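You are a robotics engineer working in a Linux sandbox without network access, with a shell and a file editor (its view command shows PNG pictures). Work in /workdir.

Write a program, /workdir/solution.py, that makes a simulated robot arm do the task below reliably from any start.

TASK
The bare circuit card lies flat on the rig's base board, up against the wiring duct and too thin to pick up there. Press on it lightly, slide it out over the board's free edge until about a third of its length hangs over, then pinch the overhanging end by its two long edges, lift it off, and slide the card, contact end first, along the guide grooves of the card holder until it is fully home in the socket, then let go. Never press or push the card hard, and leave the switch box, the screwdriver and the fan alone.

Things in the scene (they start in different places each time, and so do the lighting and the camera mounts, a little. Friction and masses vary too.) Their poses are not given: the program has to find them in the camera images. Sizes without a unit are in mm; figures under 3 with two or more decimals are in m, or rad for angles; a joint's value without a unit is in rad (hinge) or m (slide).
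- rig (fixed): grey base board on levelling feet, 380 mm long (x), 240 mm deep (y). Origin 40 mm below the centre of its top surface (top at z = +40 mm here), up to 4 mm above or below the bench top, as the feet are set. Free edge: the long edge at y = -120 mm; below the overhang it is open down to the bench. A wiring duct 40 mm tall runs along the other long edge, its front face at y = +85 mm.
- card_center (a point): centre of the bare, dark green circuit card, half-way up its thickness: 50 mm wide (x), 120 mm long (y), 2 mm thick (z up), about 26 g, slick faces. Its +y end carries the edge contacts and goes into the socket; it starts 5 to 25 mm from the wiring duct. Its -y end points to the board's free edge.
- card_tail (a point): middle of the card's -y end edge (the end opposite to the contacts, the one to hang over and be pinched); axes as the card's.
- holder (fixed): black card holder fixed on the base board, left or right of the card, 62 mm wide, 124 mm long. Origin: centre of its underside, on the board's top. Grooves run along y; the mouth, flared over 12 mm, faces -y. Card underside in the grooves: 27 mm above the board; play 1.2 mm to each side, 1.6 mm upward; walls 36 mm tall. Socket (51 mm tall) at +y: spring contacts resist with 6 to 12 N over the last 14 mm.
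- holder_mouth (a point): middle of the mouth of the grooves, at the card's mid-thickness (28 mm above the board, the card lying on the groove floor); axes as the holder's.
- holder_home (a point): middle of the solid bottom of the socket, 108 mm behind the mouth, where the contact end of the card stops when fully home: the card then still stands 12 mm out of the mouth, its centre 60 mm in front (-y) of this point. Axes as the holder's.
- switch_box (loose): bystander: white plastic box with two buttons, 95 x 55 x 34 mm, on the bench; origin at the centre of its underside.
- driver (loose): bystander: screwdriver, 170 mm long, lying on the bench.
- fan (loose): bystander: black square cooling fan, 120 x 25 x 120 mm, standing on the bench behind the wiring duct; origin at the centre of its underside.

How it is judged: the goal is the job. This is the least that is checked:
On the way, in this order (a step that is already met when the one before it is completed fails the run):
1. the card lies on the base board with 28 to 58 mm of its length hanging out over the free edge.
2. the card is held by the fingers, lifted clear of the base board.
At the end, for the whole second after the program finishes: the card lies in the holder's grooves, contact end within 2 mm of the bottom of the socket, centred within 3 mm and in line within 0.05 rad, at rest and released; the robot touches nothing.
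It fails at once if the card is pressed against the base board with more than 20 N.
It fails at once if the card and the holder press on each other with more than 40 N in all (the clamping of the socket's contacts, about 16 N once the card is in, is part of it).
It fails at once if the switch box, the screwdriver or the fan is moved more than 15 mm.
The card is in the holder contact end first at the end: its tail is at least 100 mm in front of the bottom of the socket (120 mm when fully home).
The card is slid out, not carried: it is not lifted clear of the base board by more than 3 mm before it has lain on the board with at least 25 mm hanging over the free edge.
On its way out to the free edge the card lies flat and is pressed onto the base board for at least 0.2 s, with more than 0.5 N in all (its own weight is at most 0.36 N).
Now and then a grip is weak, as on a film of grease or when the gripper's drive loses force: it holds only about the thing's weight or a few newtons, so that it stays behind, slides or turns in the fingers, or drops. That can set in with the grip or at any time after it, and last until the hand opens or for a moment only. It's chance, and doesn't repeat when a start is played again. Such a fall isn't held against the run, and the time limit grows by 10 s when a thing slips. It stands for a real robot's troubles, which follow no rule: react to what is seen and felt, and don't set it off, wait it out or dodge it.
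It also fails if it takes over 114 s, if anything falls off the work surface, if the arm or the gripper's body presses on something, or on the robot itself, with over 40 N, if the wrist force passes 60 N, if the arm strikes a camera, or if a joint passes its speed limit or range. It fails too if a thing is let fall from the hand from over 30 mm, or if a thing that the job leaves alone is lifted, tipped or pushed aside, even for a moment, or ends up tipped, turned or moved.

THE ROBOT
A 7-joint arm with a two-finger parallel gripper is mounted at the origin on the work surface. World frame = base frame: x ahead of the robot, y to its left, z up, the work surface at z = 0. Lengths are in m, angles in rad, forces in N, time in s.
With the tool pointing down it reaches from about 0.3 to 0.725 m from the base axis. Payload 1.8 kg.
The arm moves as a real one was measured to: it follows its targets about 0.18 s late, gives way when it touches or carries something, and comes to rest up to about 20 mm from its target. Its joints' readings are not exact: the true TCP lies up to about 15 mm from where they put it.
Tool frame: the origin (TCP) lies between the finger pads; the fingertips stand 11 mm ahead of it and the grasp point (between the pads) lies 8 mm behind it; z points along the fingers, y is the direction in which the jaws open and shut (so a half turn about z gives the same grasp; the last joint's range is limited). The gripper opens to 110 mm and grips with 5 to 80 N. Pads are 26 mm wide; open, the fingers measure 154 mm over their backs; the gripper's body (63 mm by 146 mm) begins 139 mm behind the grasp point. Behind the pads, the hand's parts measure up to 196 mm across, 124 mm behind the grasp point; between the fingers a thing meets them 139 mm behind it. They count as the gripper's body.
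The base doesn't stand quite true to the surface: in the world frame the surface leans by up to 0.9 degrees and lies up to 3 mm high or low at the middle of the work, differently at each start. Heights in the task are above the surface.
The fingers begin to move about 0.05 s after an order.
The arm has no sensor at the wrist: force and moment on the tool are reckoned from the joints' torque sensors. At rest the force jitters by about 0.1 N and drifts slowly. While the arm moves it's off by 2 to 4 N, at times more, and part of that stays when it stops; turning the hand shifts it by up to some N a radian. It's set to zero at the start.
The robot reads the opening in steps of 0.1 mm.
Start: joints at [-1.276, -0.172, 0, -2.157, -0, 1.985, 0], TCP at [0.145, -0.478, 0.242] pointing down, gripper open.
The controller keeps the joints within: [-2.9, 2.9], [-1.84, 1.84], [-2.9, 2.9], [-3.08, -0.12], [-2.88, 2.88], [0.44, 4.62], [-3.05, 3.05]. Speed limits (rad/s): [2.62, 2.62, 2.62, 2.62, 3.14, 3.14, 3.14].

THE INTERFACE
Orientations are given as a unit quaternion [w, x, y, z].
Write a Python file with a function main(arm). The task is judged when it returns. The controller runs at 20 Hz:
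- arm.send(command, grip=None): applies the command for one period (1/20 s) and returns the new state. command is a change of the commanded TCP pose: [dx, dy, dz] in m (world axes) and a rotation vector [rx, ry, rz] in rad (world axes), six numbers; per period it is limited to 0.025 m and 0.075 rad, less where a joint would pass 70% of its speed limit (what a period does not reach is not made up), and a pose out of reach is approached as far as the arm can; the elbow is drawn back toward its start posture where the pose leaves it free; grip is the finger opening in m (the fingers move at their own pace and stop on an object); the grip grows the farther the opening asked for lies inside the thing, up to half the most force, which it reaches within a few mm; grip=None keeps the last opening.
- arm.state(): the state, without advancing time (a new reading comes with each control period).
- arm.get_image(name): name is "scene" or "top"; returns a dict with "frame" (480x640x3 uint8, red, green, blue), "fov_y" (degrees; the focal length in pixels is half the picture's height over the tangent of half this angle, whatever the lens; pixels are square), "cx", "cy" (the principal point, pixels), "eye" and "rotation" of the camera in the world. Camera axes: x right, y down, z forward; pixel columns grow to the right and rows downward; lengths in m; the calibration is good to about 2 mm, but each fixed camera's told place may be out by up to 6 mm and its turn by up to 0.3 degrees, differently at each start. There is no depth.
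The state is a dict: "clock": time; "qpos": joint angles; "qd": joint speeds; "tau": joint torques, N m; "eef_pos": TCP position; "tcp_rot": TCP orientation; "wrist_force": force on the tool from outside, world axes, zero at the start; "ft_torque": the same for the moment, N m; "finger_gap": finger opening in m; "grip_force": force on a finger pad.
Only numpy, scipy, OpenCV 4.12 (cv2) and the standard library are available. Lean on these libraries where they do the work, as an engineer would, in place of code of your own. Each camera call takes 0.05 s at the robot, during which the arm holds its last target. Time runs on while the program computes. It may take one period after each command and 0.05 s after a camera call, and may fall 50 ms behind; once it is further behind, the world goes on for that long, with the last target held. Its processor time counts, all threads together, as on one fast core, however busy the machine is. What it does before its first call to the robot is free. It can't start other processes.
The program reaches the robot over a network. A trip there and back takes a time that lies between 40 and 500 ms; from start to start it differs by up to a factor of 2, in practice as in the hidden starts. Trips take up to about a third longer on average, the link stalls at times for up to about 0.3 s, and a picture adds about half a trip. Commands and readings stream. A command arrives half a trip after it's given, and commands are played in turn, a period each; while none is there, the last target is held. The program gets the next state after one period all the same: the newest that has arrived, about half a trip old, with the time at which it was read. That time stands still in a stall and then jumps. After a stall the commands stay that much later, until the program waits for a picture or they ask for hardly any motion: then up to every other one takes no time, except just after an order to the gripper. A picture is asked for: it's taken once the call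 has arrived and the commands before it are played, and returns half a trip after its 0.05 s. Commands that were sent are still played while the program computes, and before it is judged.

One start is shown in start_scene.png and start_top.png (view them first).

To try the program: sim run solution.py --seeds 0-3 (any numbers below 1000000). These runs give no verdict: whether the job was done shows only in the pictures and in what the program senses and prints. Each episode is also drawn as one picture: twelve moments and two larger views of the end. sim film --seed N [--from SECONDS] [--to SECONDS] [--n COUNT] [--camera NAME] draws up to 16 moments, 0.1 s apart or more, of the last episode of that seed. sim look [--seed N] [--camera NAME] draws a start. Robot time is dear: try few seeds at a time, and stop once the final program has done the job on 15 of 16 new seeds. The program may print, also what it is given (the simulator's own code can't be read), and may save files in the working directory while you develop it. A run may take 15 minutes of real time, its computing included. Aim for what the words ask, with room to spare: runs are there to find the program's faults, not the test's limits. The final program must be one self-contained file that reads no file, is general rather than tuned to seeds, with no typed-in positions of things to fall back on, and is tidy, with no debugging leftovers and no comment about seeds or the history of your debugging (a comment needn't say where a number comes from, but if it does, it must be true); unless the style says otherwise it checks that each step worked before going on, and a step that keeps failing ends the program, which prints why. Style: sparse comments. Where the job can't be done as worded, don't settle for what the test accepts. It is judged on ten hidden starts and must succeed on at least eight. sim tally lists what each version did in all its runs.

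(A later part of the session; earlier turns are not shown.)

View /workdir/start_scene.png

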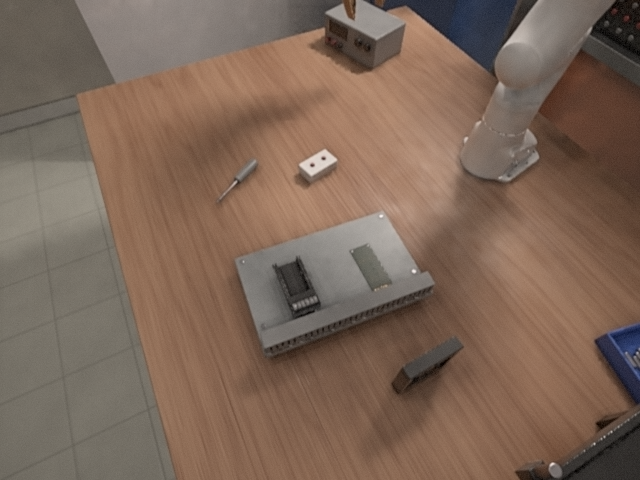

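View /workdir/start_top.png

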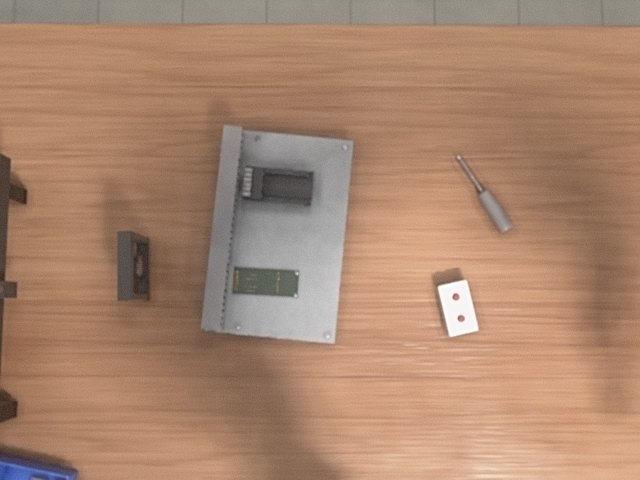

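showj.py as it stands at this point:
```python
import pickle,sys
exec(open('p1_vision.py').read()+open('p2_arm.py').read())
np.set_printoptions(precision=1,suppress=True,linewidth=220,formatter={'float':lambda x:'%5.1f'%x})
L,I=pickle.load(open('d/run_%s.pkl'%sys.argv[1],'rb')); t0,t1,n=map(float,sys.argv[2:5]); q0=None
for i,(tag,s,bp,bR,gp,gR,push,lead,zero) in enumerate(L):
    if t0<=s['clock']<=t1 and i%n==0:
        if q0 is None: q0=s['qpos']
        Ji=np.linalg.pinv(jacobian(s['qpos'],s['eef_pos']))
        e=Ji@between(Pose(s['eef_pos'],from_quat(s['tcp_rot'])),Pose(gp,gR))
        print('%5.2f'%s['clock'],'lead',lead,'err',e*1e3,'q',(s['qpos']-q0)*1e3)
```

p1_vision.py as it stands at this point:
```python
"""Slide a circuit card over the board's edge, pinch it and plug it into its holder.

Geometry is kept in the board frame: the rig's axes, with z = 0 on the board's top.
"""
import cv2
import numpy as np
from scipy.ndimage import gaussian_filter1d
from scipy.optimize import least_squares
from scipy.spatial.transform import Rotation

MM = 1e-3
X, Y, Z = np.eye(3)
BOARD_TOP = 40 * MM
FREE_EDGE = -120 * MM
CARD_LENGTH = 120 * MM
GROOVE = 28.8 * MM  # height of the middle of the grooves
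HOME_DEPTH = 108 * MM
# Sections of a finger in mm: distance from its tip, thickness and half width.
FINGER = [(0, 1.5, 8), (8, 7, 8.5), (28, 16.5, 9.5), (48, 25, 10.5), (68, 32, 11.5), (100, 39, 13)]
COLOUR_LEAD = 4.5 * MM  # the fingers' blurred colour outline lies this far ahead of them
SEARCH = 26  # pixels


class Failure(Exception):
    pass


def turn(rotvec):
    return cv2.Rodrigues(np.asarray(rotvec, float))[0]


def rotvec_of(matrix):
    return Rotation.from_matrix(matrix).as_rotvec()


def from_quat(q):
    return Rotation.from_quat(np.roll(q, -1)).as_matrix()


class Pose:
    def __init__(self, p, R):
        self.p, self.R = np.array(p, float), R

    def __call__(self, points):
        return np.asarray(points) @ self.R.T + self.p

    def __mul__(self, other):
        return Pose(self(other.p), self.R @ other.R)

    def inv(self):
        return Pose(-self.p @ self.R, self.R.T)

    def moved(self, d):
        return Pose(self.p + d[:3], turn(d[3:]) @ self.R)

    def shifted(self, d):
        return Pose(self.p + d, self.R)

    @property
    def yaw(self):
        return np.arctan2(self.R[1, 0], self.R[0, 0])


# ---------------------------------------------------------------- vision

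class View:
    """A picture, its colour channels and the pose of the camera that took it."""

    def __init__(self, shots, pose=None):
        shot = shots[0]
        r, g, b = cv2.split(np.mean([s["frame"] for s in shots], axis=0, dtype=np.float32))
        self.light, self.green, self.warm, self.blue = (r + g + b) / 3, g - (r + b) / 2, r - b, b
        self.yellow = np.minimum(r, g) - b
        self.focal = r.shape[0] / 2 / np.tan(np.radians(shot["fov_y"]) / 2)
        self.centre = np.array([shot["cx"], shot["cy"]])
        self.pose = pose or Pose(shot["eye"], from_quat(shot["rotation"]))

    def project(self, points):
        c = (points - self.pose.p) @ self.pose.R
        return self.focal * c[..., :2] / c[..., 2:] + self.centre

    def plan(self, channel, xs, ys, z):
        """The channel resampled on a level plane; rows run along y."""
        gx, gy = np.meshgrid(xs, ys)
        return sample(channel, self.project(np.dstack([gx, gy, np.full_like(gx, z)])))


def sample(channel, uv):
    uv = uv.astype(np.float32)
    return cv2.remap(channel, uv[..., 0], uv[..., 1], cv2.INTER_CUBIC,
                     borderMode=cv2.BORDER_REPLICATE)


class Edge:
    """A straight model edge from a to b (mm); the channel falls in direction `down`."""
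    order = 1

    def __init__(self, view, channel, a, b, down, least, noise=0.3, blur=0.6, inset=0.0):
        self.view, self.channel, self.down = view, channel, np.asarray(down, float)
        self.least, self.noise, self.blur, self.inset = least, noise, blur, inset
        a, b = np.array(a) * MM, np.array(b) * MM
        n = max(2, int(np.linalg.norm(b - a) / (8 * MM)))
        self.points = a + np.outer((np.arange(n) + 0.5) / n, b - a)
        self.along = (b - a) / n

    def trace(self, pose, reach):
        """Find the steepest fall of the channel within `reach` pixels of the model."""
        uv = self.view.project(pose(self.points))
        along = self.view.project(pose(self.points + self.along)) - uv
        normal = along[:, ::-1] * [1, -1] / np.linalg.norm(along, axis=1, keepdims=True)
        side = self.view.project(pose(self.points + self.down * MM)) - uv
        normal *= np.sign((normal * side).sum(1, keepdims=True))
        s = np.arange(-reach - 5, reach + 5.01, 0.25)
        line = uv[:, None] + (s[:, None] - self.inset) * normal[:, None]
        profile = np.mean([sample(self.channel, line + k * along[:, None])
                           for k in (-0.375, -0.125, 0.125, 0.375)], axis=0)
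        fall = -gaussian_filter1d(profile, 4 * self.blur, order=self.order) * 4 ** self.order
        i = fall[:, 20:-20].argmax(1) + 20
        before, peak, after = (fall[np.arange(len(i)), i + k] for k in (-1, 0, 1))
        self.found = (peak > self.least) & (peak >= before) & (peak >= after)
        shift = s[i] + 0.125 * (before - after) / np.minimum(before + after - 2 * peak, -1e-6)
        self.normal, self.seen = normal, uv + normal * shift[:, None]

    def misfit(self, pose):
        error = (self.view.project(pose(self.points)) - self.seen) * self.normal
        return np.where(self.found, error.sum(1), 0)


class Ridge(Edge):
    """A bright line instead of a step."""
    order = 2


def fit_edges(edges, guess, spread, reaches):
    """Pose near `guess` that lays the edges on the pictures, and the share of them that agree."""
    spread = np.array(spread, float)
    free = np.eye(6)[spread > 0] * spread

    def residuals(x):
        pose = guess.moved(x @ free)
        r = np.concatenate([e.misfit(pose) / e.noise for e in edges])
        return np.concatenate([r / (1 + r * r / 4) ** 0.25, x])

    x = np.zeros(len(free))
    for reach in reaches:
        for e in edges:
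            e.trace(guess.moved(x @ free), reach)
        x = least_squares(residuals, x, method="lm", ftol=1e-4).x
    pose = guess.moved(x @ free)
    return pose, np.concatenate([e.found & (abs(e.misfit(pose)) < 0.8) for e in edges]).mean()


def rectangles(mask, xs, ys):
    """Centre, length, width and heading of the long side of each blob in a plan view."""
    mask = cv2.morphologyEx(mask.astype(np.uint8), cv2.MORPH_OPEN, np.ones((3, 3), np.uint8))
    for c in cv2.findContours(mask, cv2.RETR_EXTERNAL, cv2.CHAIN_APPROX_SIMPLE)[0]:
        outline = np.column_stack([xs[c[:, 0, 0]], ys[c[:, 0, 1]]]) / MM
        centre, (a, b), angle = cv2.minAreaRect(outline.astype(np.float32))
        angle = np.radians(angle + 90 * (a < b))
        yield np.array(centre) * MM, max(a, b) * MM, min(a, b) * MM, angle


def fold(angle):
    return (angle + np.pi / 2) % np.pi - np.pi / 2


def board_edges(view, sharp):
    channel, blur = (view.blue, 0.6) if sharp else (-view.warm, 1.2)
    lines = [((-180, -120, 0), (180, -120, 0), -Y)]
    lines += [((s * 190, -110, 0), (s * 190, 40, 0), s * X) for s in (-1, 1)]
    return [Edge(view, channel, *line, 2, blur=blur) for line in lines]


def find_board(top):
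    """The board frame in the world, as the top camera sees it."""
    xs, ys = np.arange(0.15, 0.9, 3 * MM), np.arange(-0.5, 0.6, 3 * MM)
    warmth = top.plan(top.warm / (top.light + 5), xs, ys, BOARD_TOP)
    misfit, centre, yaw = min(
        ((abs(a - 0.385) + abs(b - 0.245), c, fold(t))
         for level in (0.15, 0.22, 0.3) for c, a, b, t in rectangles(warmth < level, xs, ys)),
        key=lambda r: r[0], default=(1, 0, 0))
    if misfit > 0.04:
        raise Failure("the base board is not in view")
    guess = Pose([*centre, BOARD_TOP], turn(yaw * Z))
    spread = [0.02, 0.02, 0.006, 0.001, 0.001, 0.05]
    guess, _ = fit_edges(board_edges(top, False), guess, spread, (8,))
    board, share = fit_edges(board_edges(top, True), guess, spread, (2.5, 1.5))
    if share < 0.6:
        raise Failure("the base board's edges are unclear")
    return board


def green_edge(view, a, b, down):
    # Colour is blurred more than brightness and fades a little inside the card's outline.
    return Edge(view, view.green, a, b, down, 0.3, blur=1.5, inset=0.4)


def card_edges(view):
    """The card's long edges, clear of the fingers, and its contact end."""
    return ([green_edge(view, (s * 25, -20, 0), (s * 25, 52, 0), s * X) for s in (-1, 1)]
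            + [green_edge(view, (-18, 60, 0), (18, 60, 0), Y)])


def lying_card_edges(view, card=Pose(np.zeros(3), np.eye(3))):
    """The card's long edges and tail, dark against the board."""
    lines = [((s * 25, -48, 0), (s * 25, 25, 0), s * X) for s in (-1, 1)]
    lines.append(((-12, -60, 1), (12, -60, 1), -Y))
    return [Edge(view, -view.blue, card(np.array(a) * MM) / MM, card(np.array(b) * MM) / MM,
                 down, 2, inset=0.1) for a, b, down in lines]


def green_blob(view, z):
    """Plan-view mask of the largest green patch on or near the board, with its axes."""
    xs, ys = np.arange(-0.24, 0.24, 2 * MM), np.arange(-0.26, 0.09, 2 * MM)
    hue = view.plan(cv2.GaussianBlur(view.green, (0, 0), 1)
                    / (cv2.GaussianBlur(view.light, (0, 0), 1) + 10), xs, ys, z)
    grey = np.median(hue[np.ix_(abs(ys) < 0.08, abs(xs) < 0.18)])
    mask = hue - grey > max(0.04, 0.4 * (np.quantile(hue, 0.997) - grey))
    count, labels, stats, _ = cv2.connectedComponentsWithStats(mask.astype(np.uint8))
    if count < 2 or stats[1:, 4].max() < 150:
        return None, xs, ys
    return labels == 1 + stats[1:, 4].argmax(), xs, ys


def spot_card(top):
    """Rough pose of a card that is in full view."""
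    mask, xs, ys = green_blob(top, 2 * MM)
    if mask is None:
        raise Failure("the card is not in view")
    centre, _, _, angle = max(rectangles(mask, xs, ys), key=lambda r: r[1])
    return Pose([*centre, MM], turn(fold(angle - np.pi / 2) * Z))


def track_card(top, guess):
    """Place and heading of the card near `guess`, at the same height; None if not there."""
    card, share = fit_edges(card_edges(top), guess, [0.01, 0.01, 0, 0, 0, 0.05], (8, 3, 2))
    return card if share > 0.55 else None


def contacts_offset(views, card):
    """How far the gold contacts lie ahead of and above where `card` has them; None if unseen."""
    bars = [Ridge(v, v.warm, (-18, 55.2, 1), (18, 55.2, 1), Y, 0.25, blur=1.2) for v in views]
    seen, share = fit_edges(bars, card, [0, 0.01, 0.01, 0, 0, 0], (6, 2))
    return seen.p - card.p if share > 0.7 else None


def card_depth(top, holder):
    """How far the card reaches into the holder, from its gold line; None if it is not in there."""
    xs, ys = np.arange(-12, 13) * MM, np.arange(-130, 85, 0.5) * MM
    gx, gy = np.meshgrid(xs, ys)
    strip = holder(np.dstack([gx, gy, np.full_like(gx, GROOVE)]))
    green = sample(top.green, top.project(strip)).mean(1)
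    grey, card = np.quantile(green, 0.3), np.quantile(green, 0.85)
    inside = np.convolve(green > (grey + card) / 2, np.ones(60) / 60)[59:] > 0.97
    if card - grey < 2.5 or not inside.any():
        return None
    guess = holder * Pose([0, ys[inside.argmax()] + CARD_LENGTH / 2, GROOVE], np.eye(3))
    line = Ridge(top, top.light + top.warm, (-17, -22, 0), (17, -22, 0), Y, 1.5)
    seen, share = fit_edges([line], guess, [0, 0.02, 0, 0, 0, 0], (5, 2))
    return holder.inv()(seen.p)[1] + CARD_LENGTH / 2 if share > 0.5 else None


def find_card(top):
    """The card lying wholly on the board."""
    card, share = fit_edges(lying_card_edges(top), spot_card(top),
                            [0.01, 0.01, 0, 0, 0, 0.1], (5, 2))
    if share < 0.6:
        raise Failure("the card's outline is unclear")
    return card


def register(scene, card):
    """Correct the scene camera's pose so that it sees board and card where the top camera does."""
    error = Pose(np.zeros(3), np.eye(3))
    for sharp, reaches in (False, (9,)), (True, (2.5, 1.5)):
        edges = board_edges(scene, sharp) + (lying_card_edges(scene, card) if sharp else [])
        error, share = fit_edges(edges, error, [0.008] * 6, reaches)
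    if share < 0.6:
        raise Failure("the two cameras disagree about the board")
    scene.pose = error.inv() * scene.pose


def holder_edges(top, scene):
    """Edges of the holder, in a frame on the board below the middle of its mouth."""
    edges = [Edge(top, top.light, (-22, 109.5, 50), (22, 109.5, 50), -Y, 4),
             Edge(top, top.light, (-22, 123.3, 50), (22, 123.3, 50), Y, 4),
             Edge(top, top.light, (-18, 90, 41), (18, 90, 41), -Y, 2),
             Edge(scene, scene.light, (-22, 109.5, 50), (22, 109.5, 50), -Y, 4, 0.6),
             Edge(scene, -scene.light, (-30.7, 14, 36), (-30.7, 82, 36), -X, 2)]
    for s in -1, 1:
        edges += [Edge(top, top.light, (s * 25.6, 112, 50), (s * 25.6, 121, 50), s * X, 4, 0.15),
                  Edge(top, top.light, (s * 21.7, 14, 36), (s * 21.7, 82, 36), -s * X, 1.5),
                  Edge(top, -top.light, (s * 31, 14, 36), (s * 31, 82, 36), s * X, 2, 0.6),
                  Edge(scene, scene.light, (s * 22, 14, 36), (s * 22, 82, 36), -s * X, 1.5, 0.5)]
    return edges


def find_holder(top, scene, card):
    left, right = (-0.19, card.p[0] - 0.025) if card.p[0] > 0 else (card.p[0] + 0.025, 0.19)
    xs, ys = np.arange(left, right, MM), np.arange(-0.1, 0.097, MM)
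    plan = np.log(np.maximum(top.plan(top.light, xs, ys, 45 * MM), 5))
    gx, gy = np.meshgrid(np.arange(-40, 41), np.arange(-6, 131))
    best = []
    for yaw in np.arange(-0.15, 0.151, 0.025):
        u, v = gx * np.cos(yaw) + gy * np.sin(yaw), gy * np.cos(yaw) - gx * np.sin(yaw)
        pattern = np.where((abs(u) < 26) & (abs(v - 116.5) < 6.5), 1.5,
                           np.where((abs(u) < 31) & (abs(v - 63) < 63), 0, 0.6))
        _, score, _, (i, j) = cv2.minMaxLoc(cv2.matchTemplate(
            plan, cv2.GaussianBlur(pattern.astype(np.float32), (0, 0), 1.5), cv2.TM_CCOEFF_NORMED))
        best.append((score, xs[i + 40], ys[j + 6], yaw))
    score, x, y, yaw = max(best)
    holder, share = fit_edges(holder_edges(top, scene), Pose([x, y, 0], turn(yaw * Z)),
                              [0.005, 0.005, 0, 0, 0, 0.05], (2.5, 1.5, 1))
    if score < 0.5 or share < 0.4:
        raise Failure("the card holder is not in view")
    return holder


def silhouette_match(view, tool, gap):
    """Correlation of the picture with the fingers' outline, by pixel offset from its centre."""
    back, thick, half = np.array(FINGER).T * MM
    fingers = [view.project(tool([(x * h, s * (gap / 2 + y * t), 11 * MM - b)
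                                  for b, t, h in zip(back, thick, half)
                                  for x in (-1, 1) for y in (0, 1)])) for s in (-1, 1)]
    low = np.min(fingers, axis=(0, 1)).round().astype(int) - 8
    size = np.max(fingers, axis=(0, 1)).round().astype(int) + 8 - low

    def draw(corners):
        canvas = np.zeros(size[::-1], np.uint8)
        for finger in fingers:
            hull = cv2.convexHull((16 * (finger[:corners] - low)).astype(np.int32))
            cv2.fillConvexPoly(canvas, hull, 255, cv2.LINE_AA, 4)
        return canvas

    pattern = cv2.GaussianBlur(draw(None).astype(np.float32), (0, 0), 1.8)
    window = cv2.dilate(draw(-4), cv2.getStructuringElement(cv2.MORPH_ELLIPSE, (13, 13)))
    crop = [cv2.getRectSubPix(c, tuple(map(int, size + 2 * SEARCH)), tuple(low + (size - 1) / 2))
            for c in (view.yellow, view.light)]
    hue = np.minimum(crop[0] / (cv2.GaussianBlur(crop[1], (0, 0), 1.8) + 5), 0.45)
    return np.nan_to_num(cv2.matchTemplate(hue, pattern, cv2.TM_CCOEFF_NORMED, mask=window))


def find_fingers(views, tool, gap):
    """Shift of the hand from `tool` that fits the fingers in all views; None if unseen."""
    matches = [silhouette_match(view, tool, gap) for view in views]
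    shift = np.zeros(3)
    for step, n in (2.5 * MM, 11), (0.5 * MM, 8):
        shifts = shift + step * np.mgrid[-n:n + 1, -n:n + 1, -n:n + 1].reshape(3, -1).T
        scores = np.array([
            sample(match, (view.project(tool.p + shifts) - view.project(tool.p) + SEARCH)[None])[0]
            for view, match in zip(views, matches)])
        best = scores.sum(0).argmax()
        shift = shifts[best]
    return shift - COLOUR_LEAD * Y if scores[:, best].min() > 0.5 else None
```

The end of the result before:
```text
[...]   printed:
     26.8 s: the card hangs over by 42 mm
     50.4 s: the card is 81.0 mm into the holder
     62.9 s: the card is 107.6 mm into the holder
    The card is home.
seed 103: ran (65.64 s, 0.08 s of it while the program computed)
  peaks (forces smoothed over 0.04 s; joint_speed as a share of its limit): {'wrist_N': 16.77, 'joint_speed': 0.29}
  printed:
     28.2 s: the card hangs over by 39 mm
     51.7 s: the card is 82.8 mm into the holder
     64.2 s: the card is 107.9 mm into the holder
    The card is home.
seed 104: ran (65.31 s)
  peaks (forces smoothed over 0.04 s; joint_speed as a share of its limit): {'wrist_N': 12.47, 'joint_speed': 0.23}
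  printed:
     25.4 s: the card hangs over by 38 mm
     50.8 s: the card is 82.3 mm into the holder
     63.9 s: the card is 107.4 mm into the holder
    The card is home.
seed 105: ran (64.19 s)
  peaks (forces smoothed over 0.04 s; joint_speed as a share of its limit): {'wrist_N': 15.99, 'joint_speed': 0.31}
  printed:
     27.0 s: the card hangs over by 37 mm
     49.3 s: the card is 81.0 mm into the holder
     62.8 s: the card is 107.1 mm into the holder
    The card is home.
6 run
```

```bash
cd /workdir; sim run solution.py --seeds 106-110 2>&1
```

```text
seed 106: ran (83.53 s)
  peaks (forces smoothed over 0.04 s; joint_speed as a share of its limit): {'wrist_N': 15.3, 'joint_speed': 0.24}
  printed:
     27.3 s: the card hangs over by 40 mm
     34.2 s: the grip is weak
     42.6 s: the card hangs over by 36 mm
     68.5 s: the card is 83.7 mm into the holder
     82.1 s: the card is 107.8 mm into the holder
    The card is home.
seed 107: ran (60.33 s)
  peaks (forces smoothed over 0.04 s; joint_speed as a share of its limit): {'wrist_N': 16.54, 'joint_speed': 0.27}
  printed:
     25.3 s: the card hangs over by 37 mm
     45.4 s: the card is 82.5 mm into the holder
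     59.0 s: the card is 107.6 mm into the holder
    The card is home.
seed 108: ran (2.73 s)
  peaks (forces smoothed over 0.04 s; joint_speed as a share of its limit): {'wrist_N': 0.06, 'joint_speed': 0.0}
  printed:
    Stopped: the card holder is not in view
seed 109: ran (61.1 s, 0.11 s of it while the program computed)
  peaks (forces smoothed over 0.04 s; joint_speed as a share of its limit): {'wrist_N': 14.72, 'joint_speed': 0.22}
  printed:
     23.5 s: the card hangs over by 40 mm
     45.6 s: the card is 83.8 mm into the holder
     59.7 s: the card is 107.9 mm into the holder
    The card is home.
seed 110: ran (2.55 s)
  peaks (forces smoothed over 0.04 s; joint_speed as a share of its limit): {'wrist_N': 0.07, 'joint_speed': 0.0}
  printed:
    Stopped: the card holder is not in view
seed 106 drawn, picture: /workdir/pics/film_39_106.png
seed 107 drawn, picture: /workdir/pics/film_39_107.png
seed 109 drawn, picture: /workdir/pics/film_39_109.png
5 run
```

```bash
cd /workdir; cat > grab.py <<'E'
import pickle
def main(arm):
    d={'top':[arm.get_image('top') for _ in range(3)],'scene':[arm.get_image('scene') for _ in range(2)]}
    k='%d'%(d['top'][0]['eye'][0]*1e7); print(k)
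    pickle.dump(d,open('d/start_%s.pkl'%k,'wb'))
E
ls d; sim run grab.py --seeds 108,110 | grep -v -e peaks -e drawn
```

```text
ex1.pkl
ex2.pkl
run_3948510.pkl
run_4063219.pkl
run_4127276.pkl
run_4141375.pkl
run_4147281.pkl
run_4168295.pkl
run_4184310.pkl
run_4292939.pkl
run_4448582.pkl
run_4515565.pkl
run_4559425.pkl
run_4566885.pkl
start_4127276.pkl
start_4147281.pkl
start_4168295.pkl
start_4184310.pkl
start_4217506.pkl
start_4243576.pkl
seed 108: ran (2.73 s)
  printed:
    4187674
seed 110: ran (2.55 s)
  printed:
    4039968
2 run
```

```bash
cd /workdir; cat > t17.py <<'E'
import pickle,glob,sys,re
src=open('p1_vision.py').read().replace("    if score < 0.5 or share < 0.4:","    print('%.2f'%score,'%.0f %.0f %.3f'%(x*1e3,y*1e3,yaw),'share %.2f'%share,holder.p[:2]*1e3,'%.3f'%holder.yaw,end=' ')\n    if 0:")
exec(src)
np.set_printoptions(precision=1,suppress=True,linewidth=200)
def starts():
    for f in sorted(glob.glob('d/start*')): yield f,pickle.load(open(f,'rb'))
    for f in sorted(glob.glob('d/run_*')):
        L,I=pickle.load(open(f,'rb')); yield f,{'top':[i[1] for i in I[:3]],'scene':[i[1] for i in I[3:5]]}
def setup(d):
    top,sc=View(d['top']),View(d['scene'])
    b=find_board(top); top.pose=b.inv()*top.pose; sc.pose=b.inv()*sc.pose
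    c=find_card(top); register(sc,c)
    return top,sc,b,c
if __name__=='__main__':
  o=[]
  for f,d in starts():
    top,sc,b,c=setup(d); print(f,c.p[:2]*1e3,end=' '); h=find_holder(top,sc,c); print()
    if any(k in f for k in sys.argv[1:]):
        for v,n in (top,'top'),(sc,'scene'):
            u=v.project(np.zeros(3)).astype(int); u=np.clip(u,160,[480,320])
            o.append(cv2.resize(d[n][0]['frame'][u[1]-160:u[1]+160,u[0]-160:u[0]+160,::-1],None,fx=2.5,fy=2.5,interpolation=cv2.INTER_CUBIC))
  if o: cv2.imwrite('z.png',np.vstack([np.hstack(o[i:i+2]) for i in range(0,len(o),2)]))
E
python3 t17.py 4187674 4039968
```

View /workdir/z.png

```text
d/start_4039968.pkl [-89.1  16.9] 0.61 58 -54 -0.125 share 0.37 [ 58.4 -52.7] -0.122 
d/start_4127276.pkl [88.2  1.9] 0.67 -95 -52 -0.000 share 0.85 [-93.5 -52.4] 0.005 
d/start_4147281.pkl [77.4 11.7] 0.61 -85 -47 -0.050 share 0.92 [-82.6 -47.8] -0.039 
d/start_4168295.pkl [-93.7   9.1] 0.69 70 -43 -0.025 share 0.84 [ 69.2 -44.1] -0.032 
d/start_4184310.pkl [92.9  9.8] 0.82 -79 -52 -0.000 share 0.91 [-79.6 -52.1] -0.007 
d/start_4187674.pkl [81.5  9.8] 0.65 -122 -52 -0.150 share 0.37 [-120.7  -55.2] -0.108 
d/start_4217506.pkl [84.9  0.3] 0.55 -83 -52 0.025 share 0.86 [-86.1 -51.7] 0.004 
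d/start_4243576.pkl [84.  16.9] 0.68 -74 -45 -0.025 share 0.90 [-77.6 -45.3] -0.050 
d/run_3948510.pkl [89.6  8.5] 0.60 -96 -45 -0.075 share 0.86 [-89.4 -46.1] -0.021 
d/run_4063219.pkl [-91.   17.2] 0.77 92 -50 -0.000 share 0.87 [ 93.6 -50.3] 0.003 
d/run_4127276.pkl [88.2  1.9] 0.67 -95 -52 -0.000 share 0.78 [-93.6 -52.4] 0.004 
d/run_4141375.pkl [92.4 16.9] 0.70 -89 -56 -0.000 share 0.87 [-86.7 -54.5] 0.005 
d/run_4147281.pkl [77.4 11.7] 0.61 -85 -47 -0.050 share 0.95 [-82.6 -47.8] -0.039 
d/run_4168295.pkl [-93.7   9.1] 0.69 70 -43 -0.025 share 0.82 [ 69.2 -44.1] -0.032 
d/run_4184310.pkl [92.9  9.8] 0.82 -79 -52 -0.000 share 0.92 [-79.6 -52.1] -0.006 
d/run_4292939.pkl [-76.9  16.9] 0.71 67 -53 -0.050 share 0.90 [ 68.4 -53.2] -0.043 
d/run_4448582.pkl [-72.8   9.8] 0.80 69 -53 -0.050 share 0.85 [ 71.4 -53.1] -0.025 
d/run_4515565.pkl [93.4 17.8] 0.70 -92 -43 0.025 share 0.91 [-90.8 -44.1] 0.032 
d/run_4559425.pkl [81.7 17.4] 0.72 -80 -56 -0.000 share 0.90 [-82.7 -56. ] -0.017 
d/run_4566885.pkl [-69.   12.8] 0.79 92 -59 0.050 share 0.81 [ 90.5 -60. ] 0.045
```

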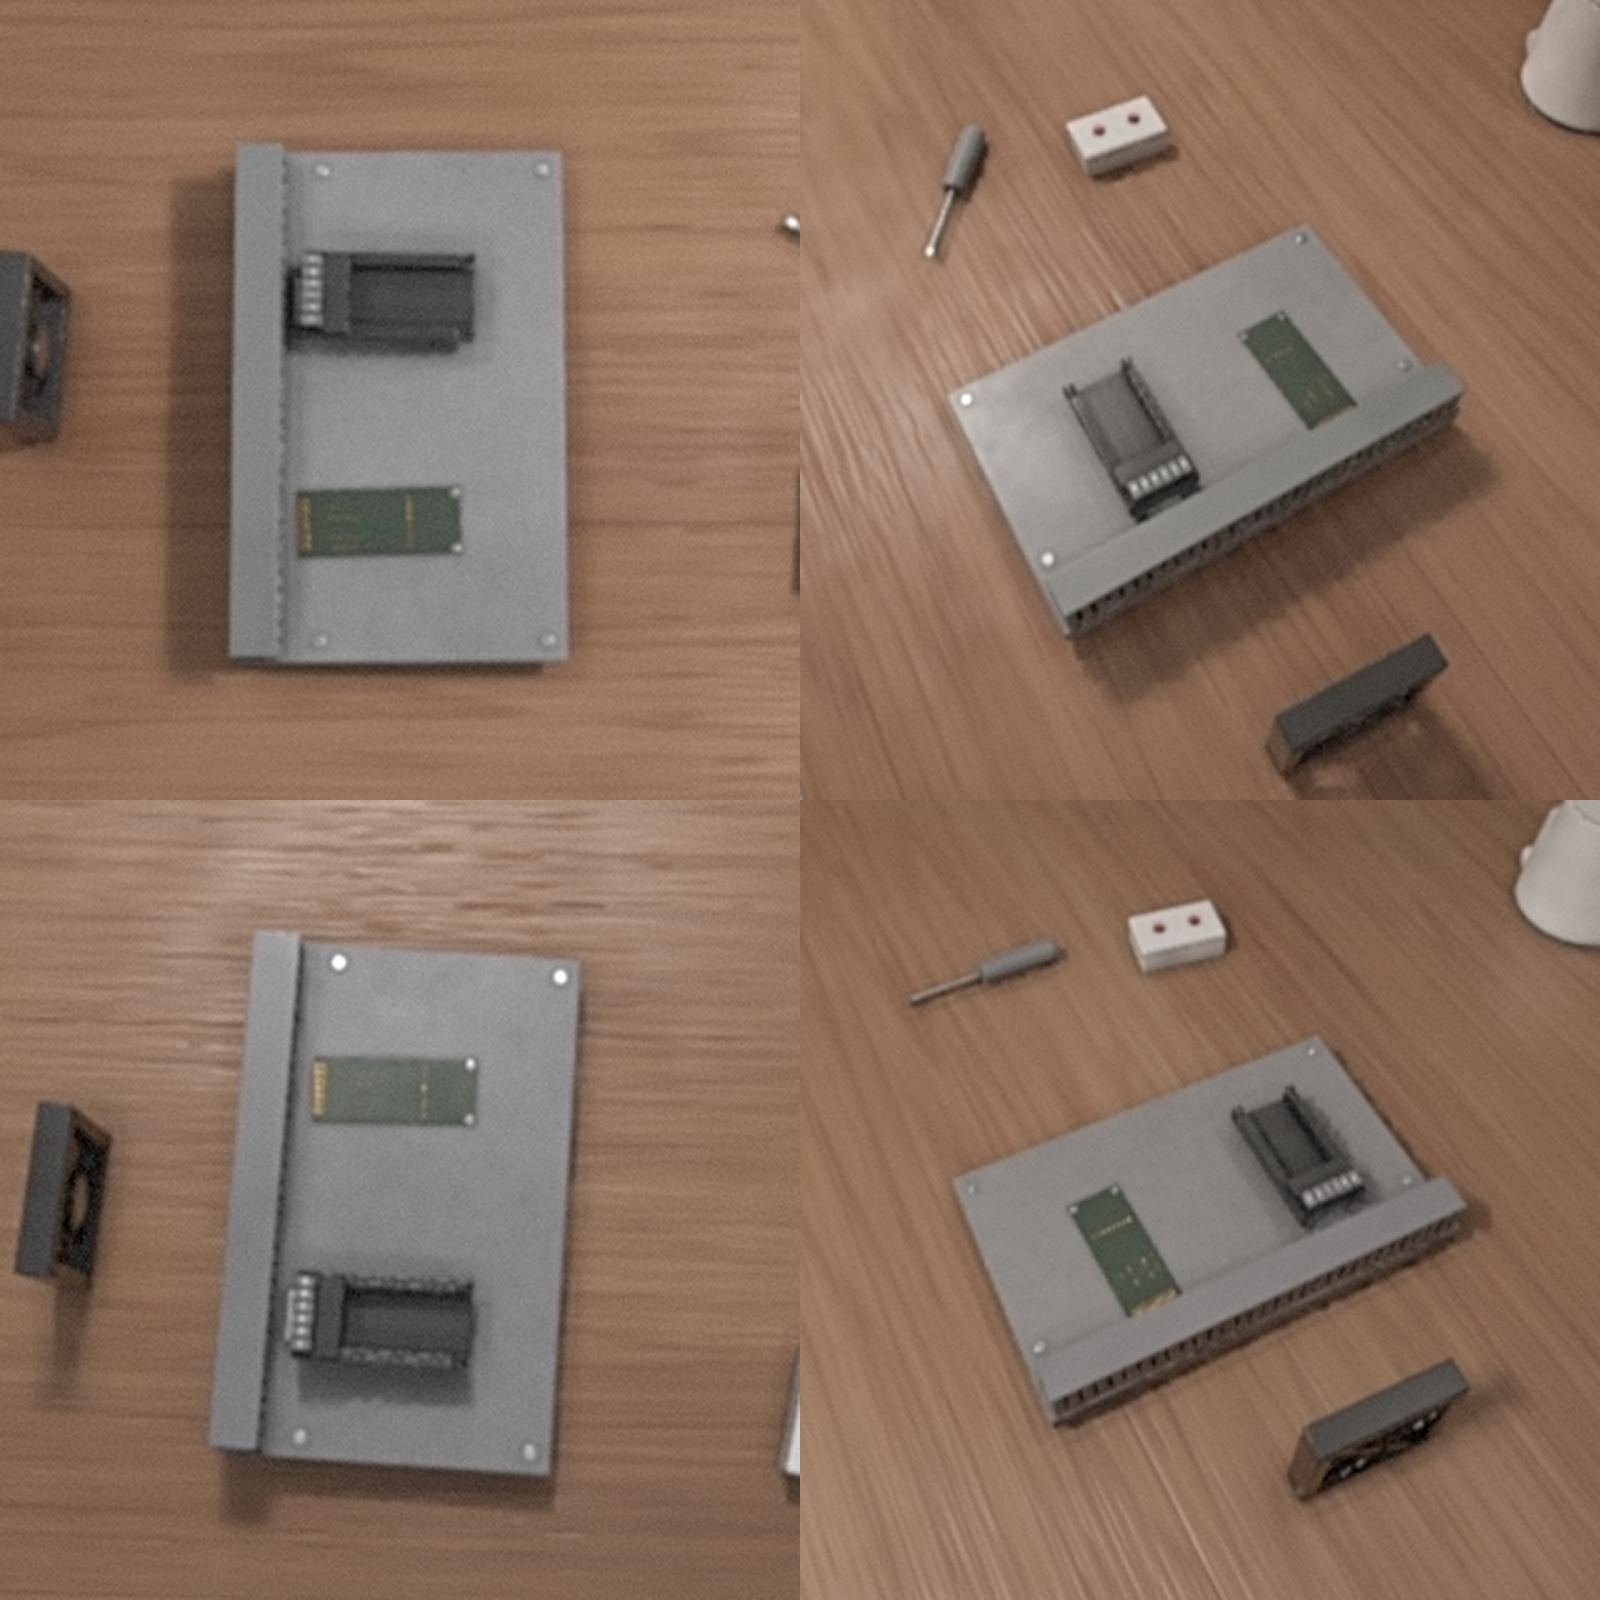

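```bash
cd /workdir; python3 - <<'E'
s=open('p1_vision.py').read()
a=s.index("    best = []\n    for yaw in np.arange(-0.15"); b=s.index("def silhouette_match")
s=s[:a]+'''    edges, spread, fits = holder_edges(top, scene), [0.005, 0.005, 0, 0, 0, 0.05], []
    # Shadows mislead the pattern about the heading, so the edges choose among all headings.
    for yaw in np.linspace(-0.12, 0.12, 9):
        u, v = gx * np.cos(yaw) + gy * np.sin(yaw), gy * np.cos(yaw) - gx * np.sin(yaw)
        pattern = np.where((abs(u) < 26) & (abs(v - 116.5) < 6.5), 1.5,
                           np.where((abs(u) < 31) & (abs(v - 63) < 63), 0, 0.6))
        i, j = cv2.minMaxLoc(cv2.matchTemplate(
            plan, cv2.GaussianBlur(pattern.astype(np.float32), (0, 0), 1.5),
            cv2.TM_CCOEFF_NORMED))[3]
        guess = Pose([xs[i + 40], ys[j + 6], 0], turn(yaw * Z))
        fits.append(fit_edges(edges, guess, spread, (3.5, 2)))
    holder, share = fit_edges(edges, max(fits, key=lambda fit: fit[1])[0], spread, (1.5, 1))
    if share < 0.5:
        raise Failure("the card holder is not in view")
    return holder


'''+s[b:]
open('p1_vision.py','w').write(s)
t=open('t17.py').read()
t=t.replace(t.split('\n')[1],'''src=open('p1_vision.py').read().replace("    if share < 0.5:","    print([int(f[1]*100) for f in fits],'share %.2f'%share,holder.p[:2]*1e3,'%.3f'%holder.yaw,end=' ')\\n    if 0:");import time''').replace("h=find_holder(top,sc,c); print()","t=time.time();h=find_holder(top,sc,c); print('%.2f'%(time.time()-t))")
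open('t17.py','w').write(t)
E
sim run grab.py --seeds 200-223 | grep -c ran; python3 t17.py
```

```text
24
d/start_4015122.pkl [78.5 13.8] [82, 87, 92, 92, 92, 92, 92, 92, 92] share 0.91 [-75.8 -54.9] 0.047 0.33
d/start_4039968.pkl [-89.1  16.9] [30, 77, 75, 77, 77, 78, 78, 35, 37] share 0.76 [ 71.  -53.9] -0.018 0.31
d/start_4082286.pkl [86.3 15.3] [29, 69, 69, 70, 70, 70, 70, 70, 70] share 0.71 [-70.5 -56.4] 0.047 0.29
d/start_4100178.pkl [-95.3   6.6] [35, 78, 78, 78, 78, 78, 46, 48, 40] share 0.78 [ 91.3 -47.5] -0.052 0.30
d/start_4112994.pkl [91.6  3.3] [86, 86, 86, 86, 87, 87, 84, 69, 62] share 0.90 [-89. -48.] -0.026 0.32
d/start_4121887.pkl [-87.3  16.2] [30, 88, 91, 91, 89, 89, 89, 89, 89] share 0.90 [ 75.  -49.3] 0.039 0.27
d/start_4127276.pkl [88.2  1.9] [32, 79, 79, 79, 79, 79, 81, 83, 79] share 0.85 [-93.5 -52.4] 0.005 0.25
d/start_4144179.pkl [88.7  4.4] [69, 68, 68, 68, 68, 69, 35, 35, 32] share 0.70 [-92.4 -46.3] -0.050 0.22
d/start_4147281.pkl [77.4 11.7] [87, 91, 91, 91, 91, 91, 93, 94, 92] share 0.92 [-82.6 -47.8] -0.038 0.25
d/start_4168295.pkl [-93.7   9.1] [83, 83, 83, 83, 83, 83, 83, 83, 83] share 0.84 [ 69.2 -44.1] -0.032 0.26
d/start_4181674.pkl [-80.7  11.6] [94, 94, 94, 94, 94, 94, 94, 94, 94] share 0.95 [ 69.9 -55.4] -0.013 0.26
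d/start_4184310.pkl [92.9  9.8] [91, 92, 89, 91, 91, 89, 93, 92, 93] share 0.91 [-79.7 -52.1] -0.007 0.29
d/start_4187674.pkl [81.5  9.8] [29, 32, 75, 77, 77, 77, 77, 77, 24] share 0.76 [-88.6 -57. ] 0.010 0.30
d/start_4193032.pkl [-77.9  11.6] [72, 73, 73, 73, 73, 73, 73, 72, 35] share 0.73 [ 92.4 -45.3] 0.009 0.28
d/start_4193850.pkl [72.9  5.9] [32, 31, 64, 81, 82, 81, 81, 81, 83] share 0.89 [-88.  -46.6] 0.046 0.28
d/start_4195333.pkl [81.8 13.7] [77, 81, 79, 79, 79, 79, 73, 72, 70] share 0.84 [-85.2 -46.3] -0.025 0.35
d/start_4217506.pkl [84.9  0.3] [86, 86, 86, 86, 86, 86, 86, 86, 81] share 0.86 [-86.1 -51.7] 0.004 0.28
d/start_4243576.pkl [84.  16.9] [88, 89, 89, 89, 89, 89, 89, 89, 91] share 0.89 [-77.7 -45.3] -0.050 0.29
d/start_4243694.pkl [76.  13.3] [35, 48, 74, 74, 74, 74, 74, 74, 74] share 0.85 [-88.3 -55.9] 0.051 0.31
d/start_4248680.pkl [-81.5   5.2] [27, 79, 82, 82, 81, 82, 81, 35, 78] share 0.82 [ 90.7 -55.1] -0.031 0.33
d/start_4251419.pkl [-72.7   5. ] [37, 41, 41, 59, 65, 65, 27, 68, 36] share 0.71 [ 81.7 -52. ] -0.045 0.30
d/start_4290468.pkl [-85.8  18. ] [77, 78, 78, 78, 78, 78, 78, 72, 78] share 0.78 [ 70.9 -50.8] -0.038 0.26
d/start_4296132.pkl [75.5 16.3] [92, 93, 92, 92, 92, 92, 92, 92, 92] share 0.94 [-85.7 -52. ] 0.031 0.25
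d/start_4296851.pkl [93.2  0. ] [39, 73, 74, 73, 73, 73, 73, 72, 27] share 0.76 [-85.2 -44.7] 0.018 0.29
d/start_4311707.pkl [-85.4   5.5] [35, 53, 72, 73, 73, 73, 73, 72, 63] share 0.77 [ 79.8 -45. ] 0.012 0.31
d/start_4346549.pkl [-85.8  15.1] [22, 22, 22, 63, 63, 63, 62, 62, 62] share 0.66 [ 78.2 -57. ] 0.028 0.41
d/start_4401274.pkl [-86.6  16.1] [88, 88, 89, 88, 88, 88, 88, 88, 60] share 0.89 [ 85.8 -46.1] -0.033 0.28
d/start_4439051.pkl [88.8  7.7] [81, 89, 89, 89, 89, 89, 89, 88, 87] share 0.90 [-91.2 -53.5] -0.008 0.32
d/start_4458178.pkl [90.5 10.8] [32, 35, 83, 84, 84, 84, 84, 84, 84] share 0.86 [-91.8 -49.3] 0.044 0.28
d/start_4481341.pkl [71.4  1.7] [83, 84, 84, 86, 86, 86, 86, 88, 81] share 0.90 [-78.3 -43.7] -0.007 0.30
d/start_4497337.pkl [77.9  2.8] [68, 22, 75, 73, 70, 70, 70, 70, 72] share 0.76 [-68.7 -46.6] 0.042 0.31
d/start_4532443.pkl [87.  17.8] [39, 35, 86, 86, 84, 86, 86, 86, 29] share 0.87 [-73.5 -50.7] 0.007 0.28
d/run_3948510.pkl [89.6  8.5] [65, 86, 86, 86, 86, 86, 81, 60, 73] share 0.86 [-89.4 -46.1] -0.021 0.29
d/run_4063219.pkl [-91.   17.2] [84, 87, 87, 87, 87, 87, 86, 86, 86] share 0.87 [ 93.6 -50.3] 0.003 0.29
d/run_4127276.pkl [88.2  1.9] [37, 77, 75, 77, 78, 77, 78, 79, 78] share 0.78 [-93.6 -52.4] 0.004 0.31
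d/run_4141375.pkl [92.4 16.9] [29, 83, 82, 84, 84, 83, 83, 83, 75] share 0.87 [-86.7 -54.5] 0.005 0.34
d/run_4147281.pkl [77.4 11.7] [91, 93, 94, 94, 94, 94, 94, 94, 93] share 0.95 [-82.6 -47.8] -0.039 0.29
d/run_4168295.pkl [-93.7   9.1] [82, 82, 82, 82, 82, 81, 82, 82, 79] share 0.82 [ 69.2 -44.1] -0.032 0.27
d/run_4184310.pkl [92.9  9.8] [92, 92, 92, 92, 92, 93, 92, 92, 93] share 0.92 [-79.6 -52.1] -0.006 0.25
d/run_4292939.pkl [-76.9  16.9] [87, 86, 87, 86, 86, 86, 86, 84, 32] share 0.90 [ 68.4 -53.2] -0.043 0.26
d/run_4448582.pkl [-72.8   9.8] [83, 83, 83, 83, 83, 83, 83, 83, 83] share 0.85 [ 71.4 -53.1] -0.025 0.26
d/run_4515565.pkl [93.4 17.8] [77, 91, 91, 91, 91, 91, 91, 91, 89] share 0.91 [-90.8 -44.1] 0.032 0.29
d/run_4559425.pkl [81.7 17.4] [88, 89, 89, 89, 89, 89, 89, 89, 86] share 0.90 [-82.7 -56. ] -0.017 0.27
d/run_4566885.pkl [-69.   12.8] [79, 73, 78, 79, 79, 81, 79, 78, 81] share 0.81 [ 90.5 -60. ] 0.045 0.25
```

```bash
cd /workdir; cat > t18.py <<'E'
from t17 import *
o=[]
for f,d in starts():
    if any(k in f for k in ('4346549','4251419','4144179','4082286')):
        top,sc,b,c=setup(d); h=find_holder(top,sc,c); print()
        E=holder_edges(top,sc)
        for v,n in (top,'top'),(sc,'scene'):
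            u=v.project(h([0,.06,.03])).astype(int); R=40;K=6
            z=cv2.resize(np.mean([s['frame'] for s in d[n]],0).astype(np.uint8)[u[1]-R:u[1]+R,u[0]-R:u[0]+R,::-1],None,fx=K,fy=K,interpolation=cv2.INTER_CUBIC)
            for e in E:
                if e.view is v:
                    e.trace(h,1); m=e.misfit(h)
                    for p,fo,mm in zip(v.project(h(e.points)),e.found,m): cv2.circle(z,tuple(((p-u+R+.5)*K).astype(int).tolist()),2,(0,255,0) if fo and abs(mm)<.8 else (0,0,255),-1)
            o.append(z)
cv2.imwrite('z.png',np.vstack([np.hstack(o[i:i+4]) for i in range(0,len(o),4)]))
E
python3 t18.py
```

View /workdir/z.png

View /workdir/pics/film_39_106.png

```text
[29, 69, 69, 70, 70, 70, 70, 70, 70] share 0.71 [-70.5 -56.4] 0.047 
[69, 68, 68, 68, 68, 69, 35, 35, 32] share 0.70 [-92.4 -46.3] -0.050 
[37, 41, 41, 59, 65, 65, 27, 68, 36] share 0.71 [ 81.7 -52. ] -0.045 
[22, 22, 22, 63, 63, 63, 62, 62, 62] share 0.66 [ 78.2 -57. ] 0.028
```

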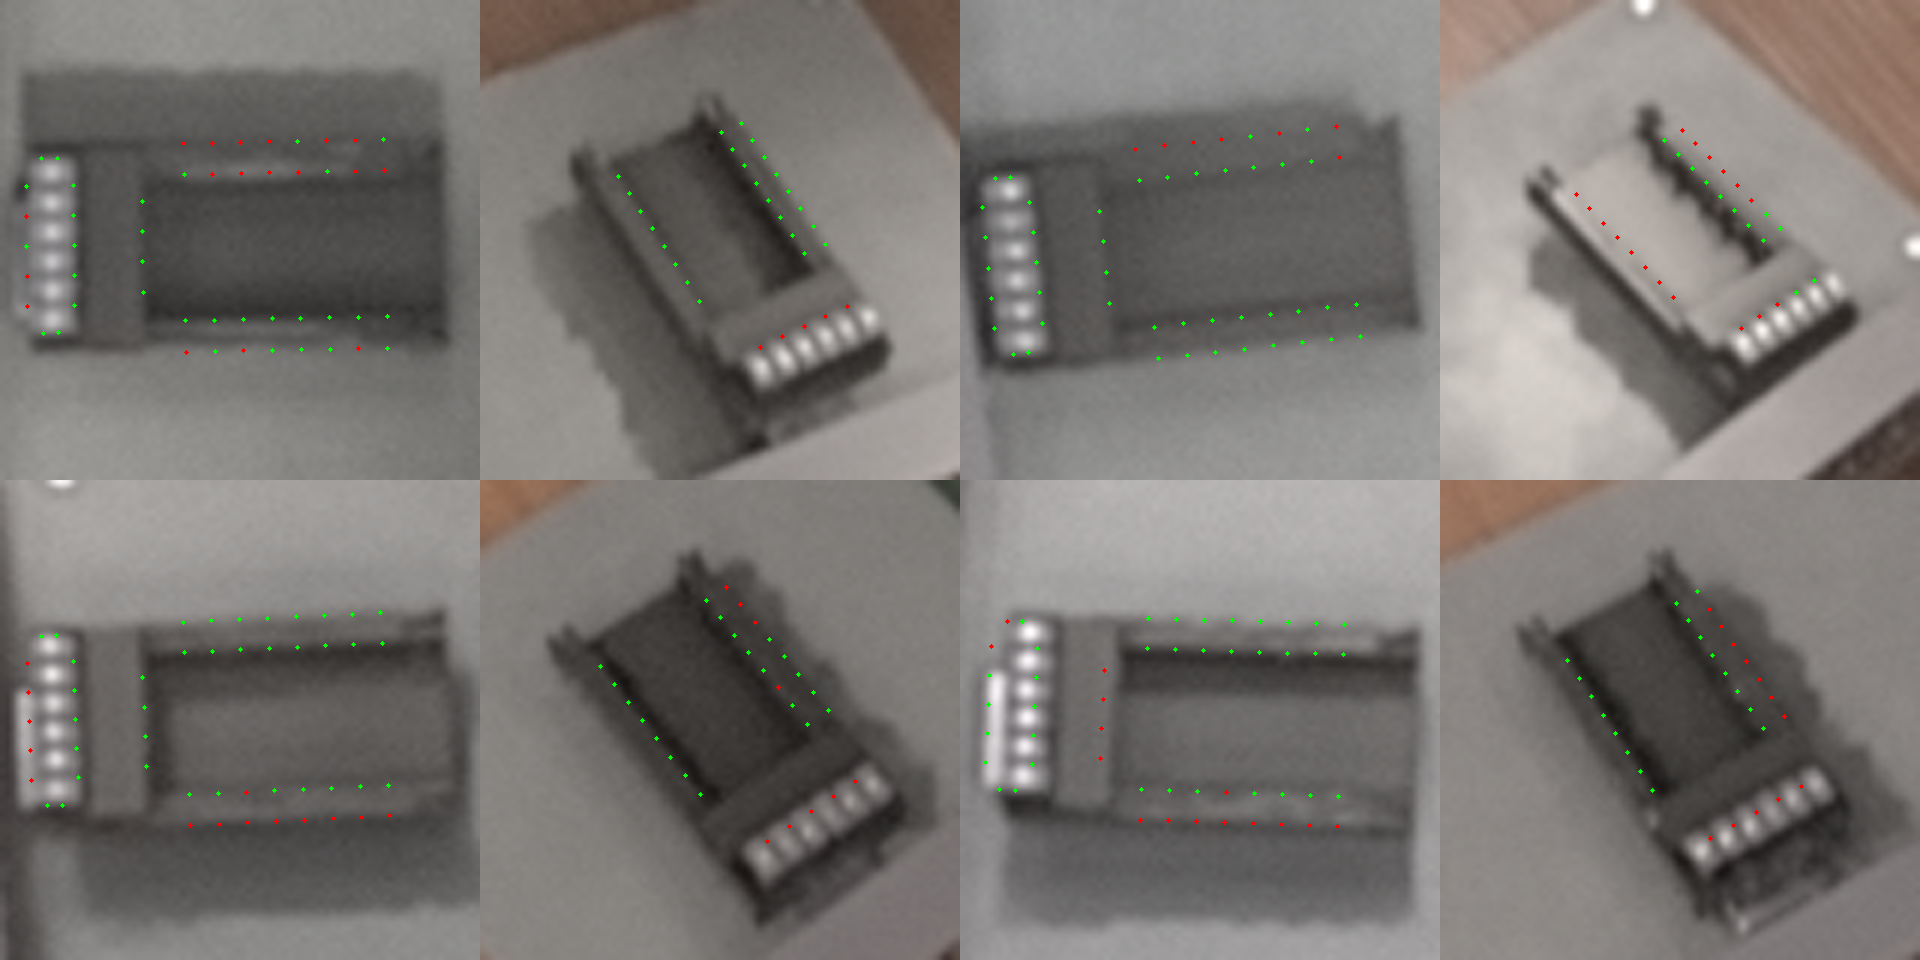

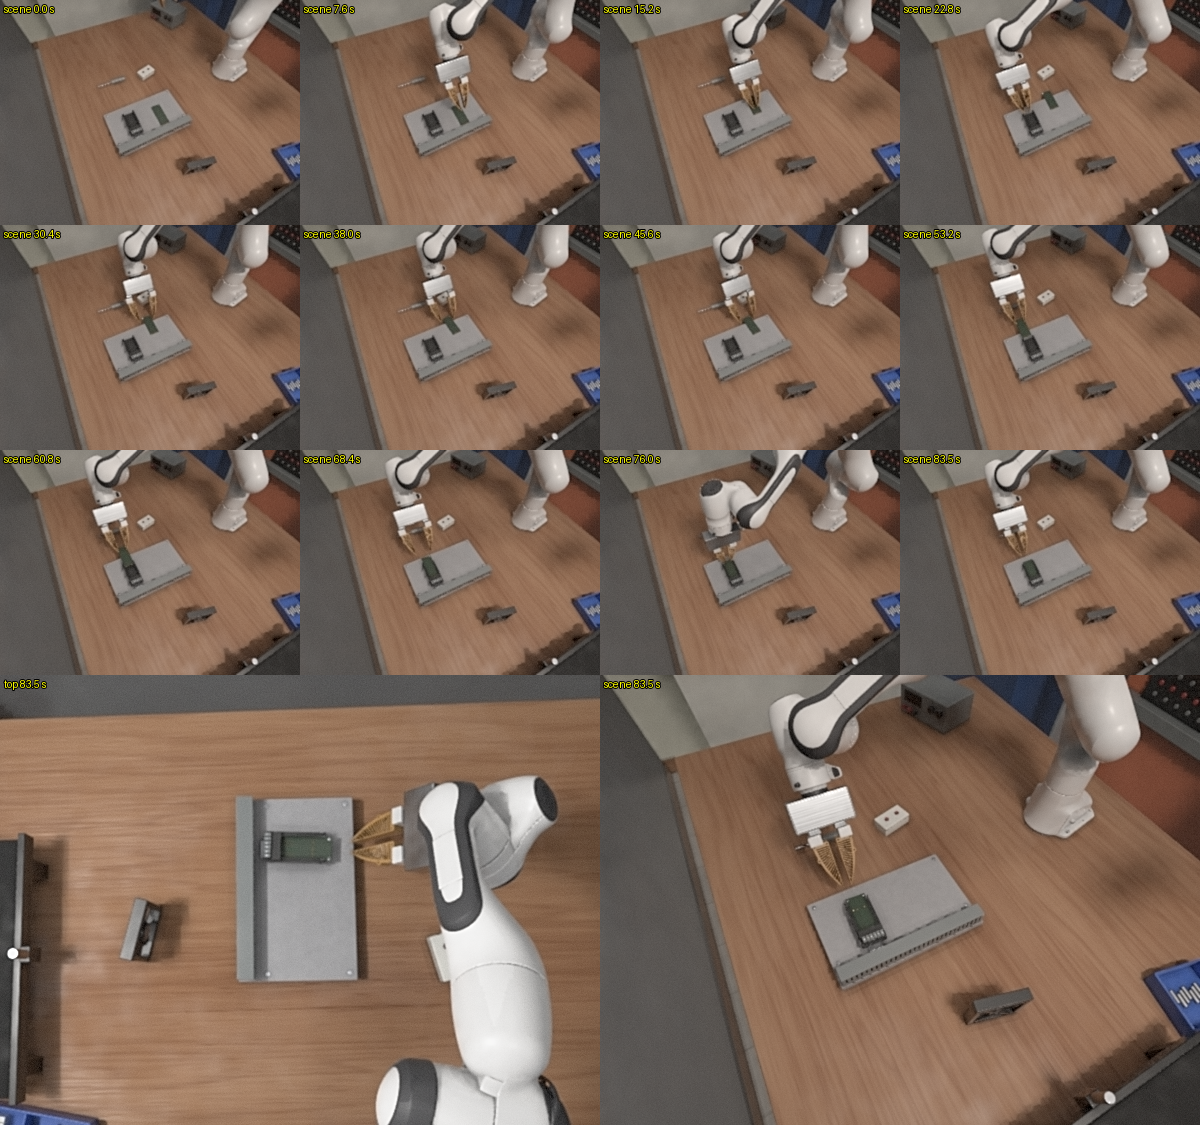

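```bash
cd /workdir; cat > t19.py <<'E'
import t17,io,contextlib
from t17 import *
he=t17.holder_edges
def run(top,sc,c,f):
    t17.holder_edges=f
    with contextlib.redirect_stdout(io.StringIO()): h=find_holder(top,sc,c)
    return h
def nob(t,s): e=he(t,s); del e[1]; return e
D=[]
for f,d in starts():
    top,sc,b,c=setup(d); h=run(top,sc,c,he); g=run(top,sc,c,nob)
    E=he(top,sc)[:4]; r=[]
    for e in E:
        e.trace(g,3); r.append(np.median(e.misfit(g)[e.found]) if e.found.any() else 9)
    print(f,(g.p-h.p)[:2]*1e3,'%.3f'%(g.yaw-h.yaw),np.array(r)); D.append((g.p-h.p)[1]*1e3)
print(np.median(D))
E
python3 t19.py
```

```text
d/start_4015122.pkl [-0.  0.] -0.000 [ 0.1 -0.  -0.2 -0.2]
d/start_4039968.pkl [-0.   0.1] -0.000 [-0.2  0.1 -0.1  0.7]
d/start_4082286.pkl [0.  0.3] 0.001 [-0.2  3.   0.1  1.2]
d/start_4100178.pkl [-0.   0.1] -0.000 [ 0.   0.2  0.1 -0.4]
d/start_4112994.pkl [-0.  -0.3] -0.000 [-0.1 -0.3  0.2  1. ]
d/start_4121887.pkl [-0.  0.] -0.000 [ 0.   0.1  0.  -0.2]
d/start_4127276.pkl [-0.   0.1] -0.000 [-0.1  0.2  0.2 -0.5]
d/start_4144179.pkl [0.  0.3] -0.000 [-0.2  0.4  0.1  0.8]
d/start_4147281.pkl [-0.  -0.2] 0.000 [-0.1 -0.3 -0.   0.4]
d/start_4168295.pkl [-0.   0.1] -0.001 [-0.1  0.4 -0.   0.2]
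d/start_4181674.pkl [0.  0.2] 0.000 [-0.1  0.4  0.1  0.1]
d/start_4184310.pkl [-0.   0.2] -0.000 [ 0.   0.2 -0.3  0.4]
d/start_4187674.pkl [-0.  0.] -0.000 [-0.1 -2.3  0.2 -0.4]
d/start_4193032.pkl [0.  0.2] 0.000 [-0.2  0.2  0.3  2.6]
d/start_4193850.pkl [-0.   0.3] -0.000 [ 2.5  2.5  0.1 -0.7]
d/start_4195333.pkl [-0.1 -0.5] -0.001 [-1.2 -0.4  0.2  0.5]
d/start_4217506.pkl [ 0.  -0.2] -0.000 [ 0.1 -0.3  0.  -0.7]
d/start_4243576.pkl [-0.   0.1] -0.000 [-0.1  0.2  0.2 -0.1]
d/start_4243694.pkl [-0.1  0.2] -0.000 [-0.   0.2  0.1  0.1]
d/start_4248680.pkl [0. 0.] 0.000 [ 0.1  0.3  0.  -0.7]
d/start_4251419.pkl [-0.  0.] -0.000 [ 0.3 -2.2  0.  -1.5]
d/start_4290468.pkl [0.  0.1] 0.000 [-0.   0.4  0.1 -0.1]
d/start_4296132.pkl [ 0. -0.] 0.000 [ 0.  -0.1  0.1 -0.2]
d/start_4296851.pkl [ 0.  -0.1] 0.000 [-0.2 -0.1  0.   1.4]
d/start_4311707.pkl [-0.   0.1] 0.000 [ 0.1  2.6  0.1 -0.2]
d/start_4346549.pkl [ 0.2 -3.4] 0.001 [ 1.7 -2.   0.3 -0.2]
d/start_4401274.pkl [0.  0.2] 0.000 [ 0.1  0.3 -0.2  0.9]
d/start_4439051.pkl [-0. -0.] -0.000 [ 0.1 -0.  -0.1 -0.5]
d/start_4458178.pkl [-0.   0.2] 0.000 [-0.1  0.3  0.3 -0.5]
d/start_4481341.pkl [0.  0.1] 0.000 [ 0.2  0.1 -0.1 -0.3]
d/start_4497337.pkl [ 0.  -0.2] -0.000 [-0.1 -0.4  0.1  1.1]
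d/start_4532443.pkl [0.  0.1] 0.000 [ 0.   0.2  0.1 -0.5]
d/run_3948510.pkl [-0.   0.1] -0.000 [-0.   0.3  0.1 -0.1]
d/run_4063219.pkl [0. 0.] 0.000 [ 0.1  0.  -0.1  1.9]
d/run_4127276.pkl [-0.   0.1] -0.000 [-0.1  0.2  0.2 -0.4]
d/run_4141375.pkl [ 0.  -0.4] 0.000 [ 2.2 -0.6  0.1  1.6]
d/run_4147281.pkl [-0.  -0.2] 0.000 [-0.1 -0.3  0.   0.5]
d/run_4168295.pkl [-0.1  0.1] -0.001 [-0.1  0.4  0.   0.2]
d/run_4184310.pkl [-0.   0.2] -0.001 [ 0.1  0.2 -0.4  0.4]
d/run_4292939.pkl [ 0. -0.] 0.000 [ 0.  -0.1 -0.  -0.2]
d/run_4448582.pkl [ 0.  -0.1] 0.000 [-0.  -2.4 -0.   1.4]
d/run_4515565.pkl [-0.1  0.2] -0.001 [ 0.1  0.5 -0.  -0.4]
d/run_4559425.pkl [-0.   0.1] -0.000 [ 0.   0.2  0.  -0.2]
d/run_4566885.pkl [0.  0.1] 0.000 [-0.   0.9  0.  -0.1]
0.10872095391543588
```

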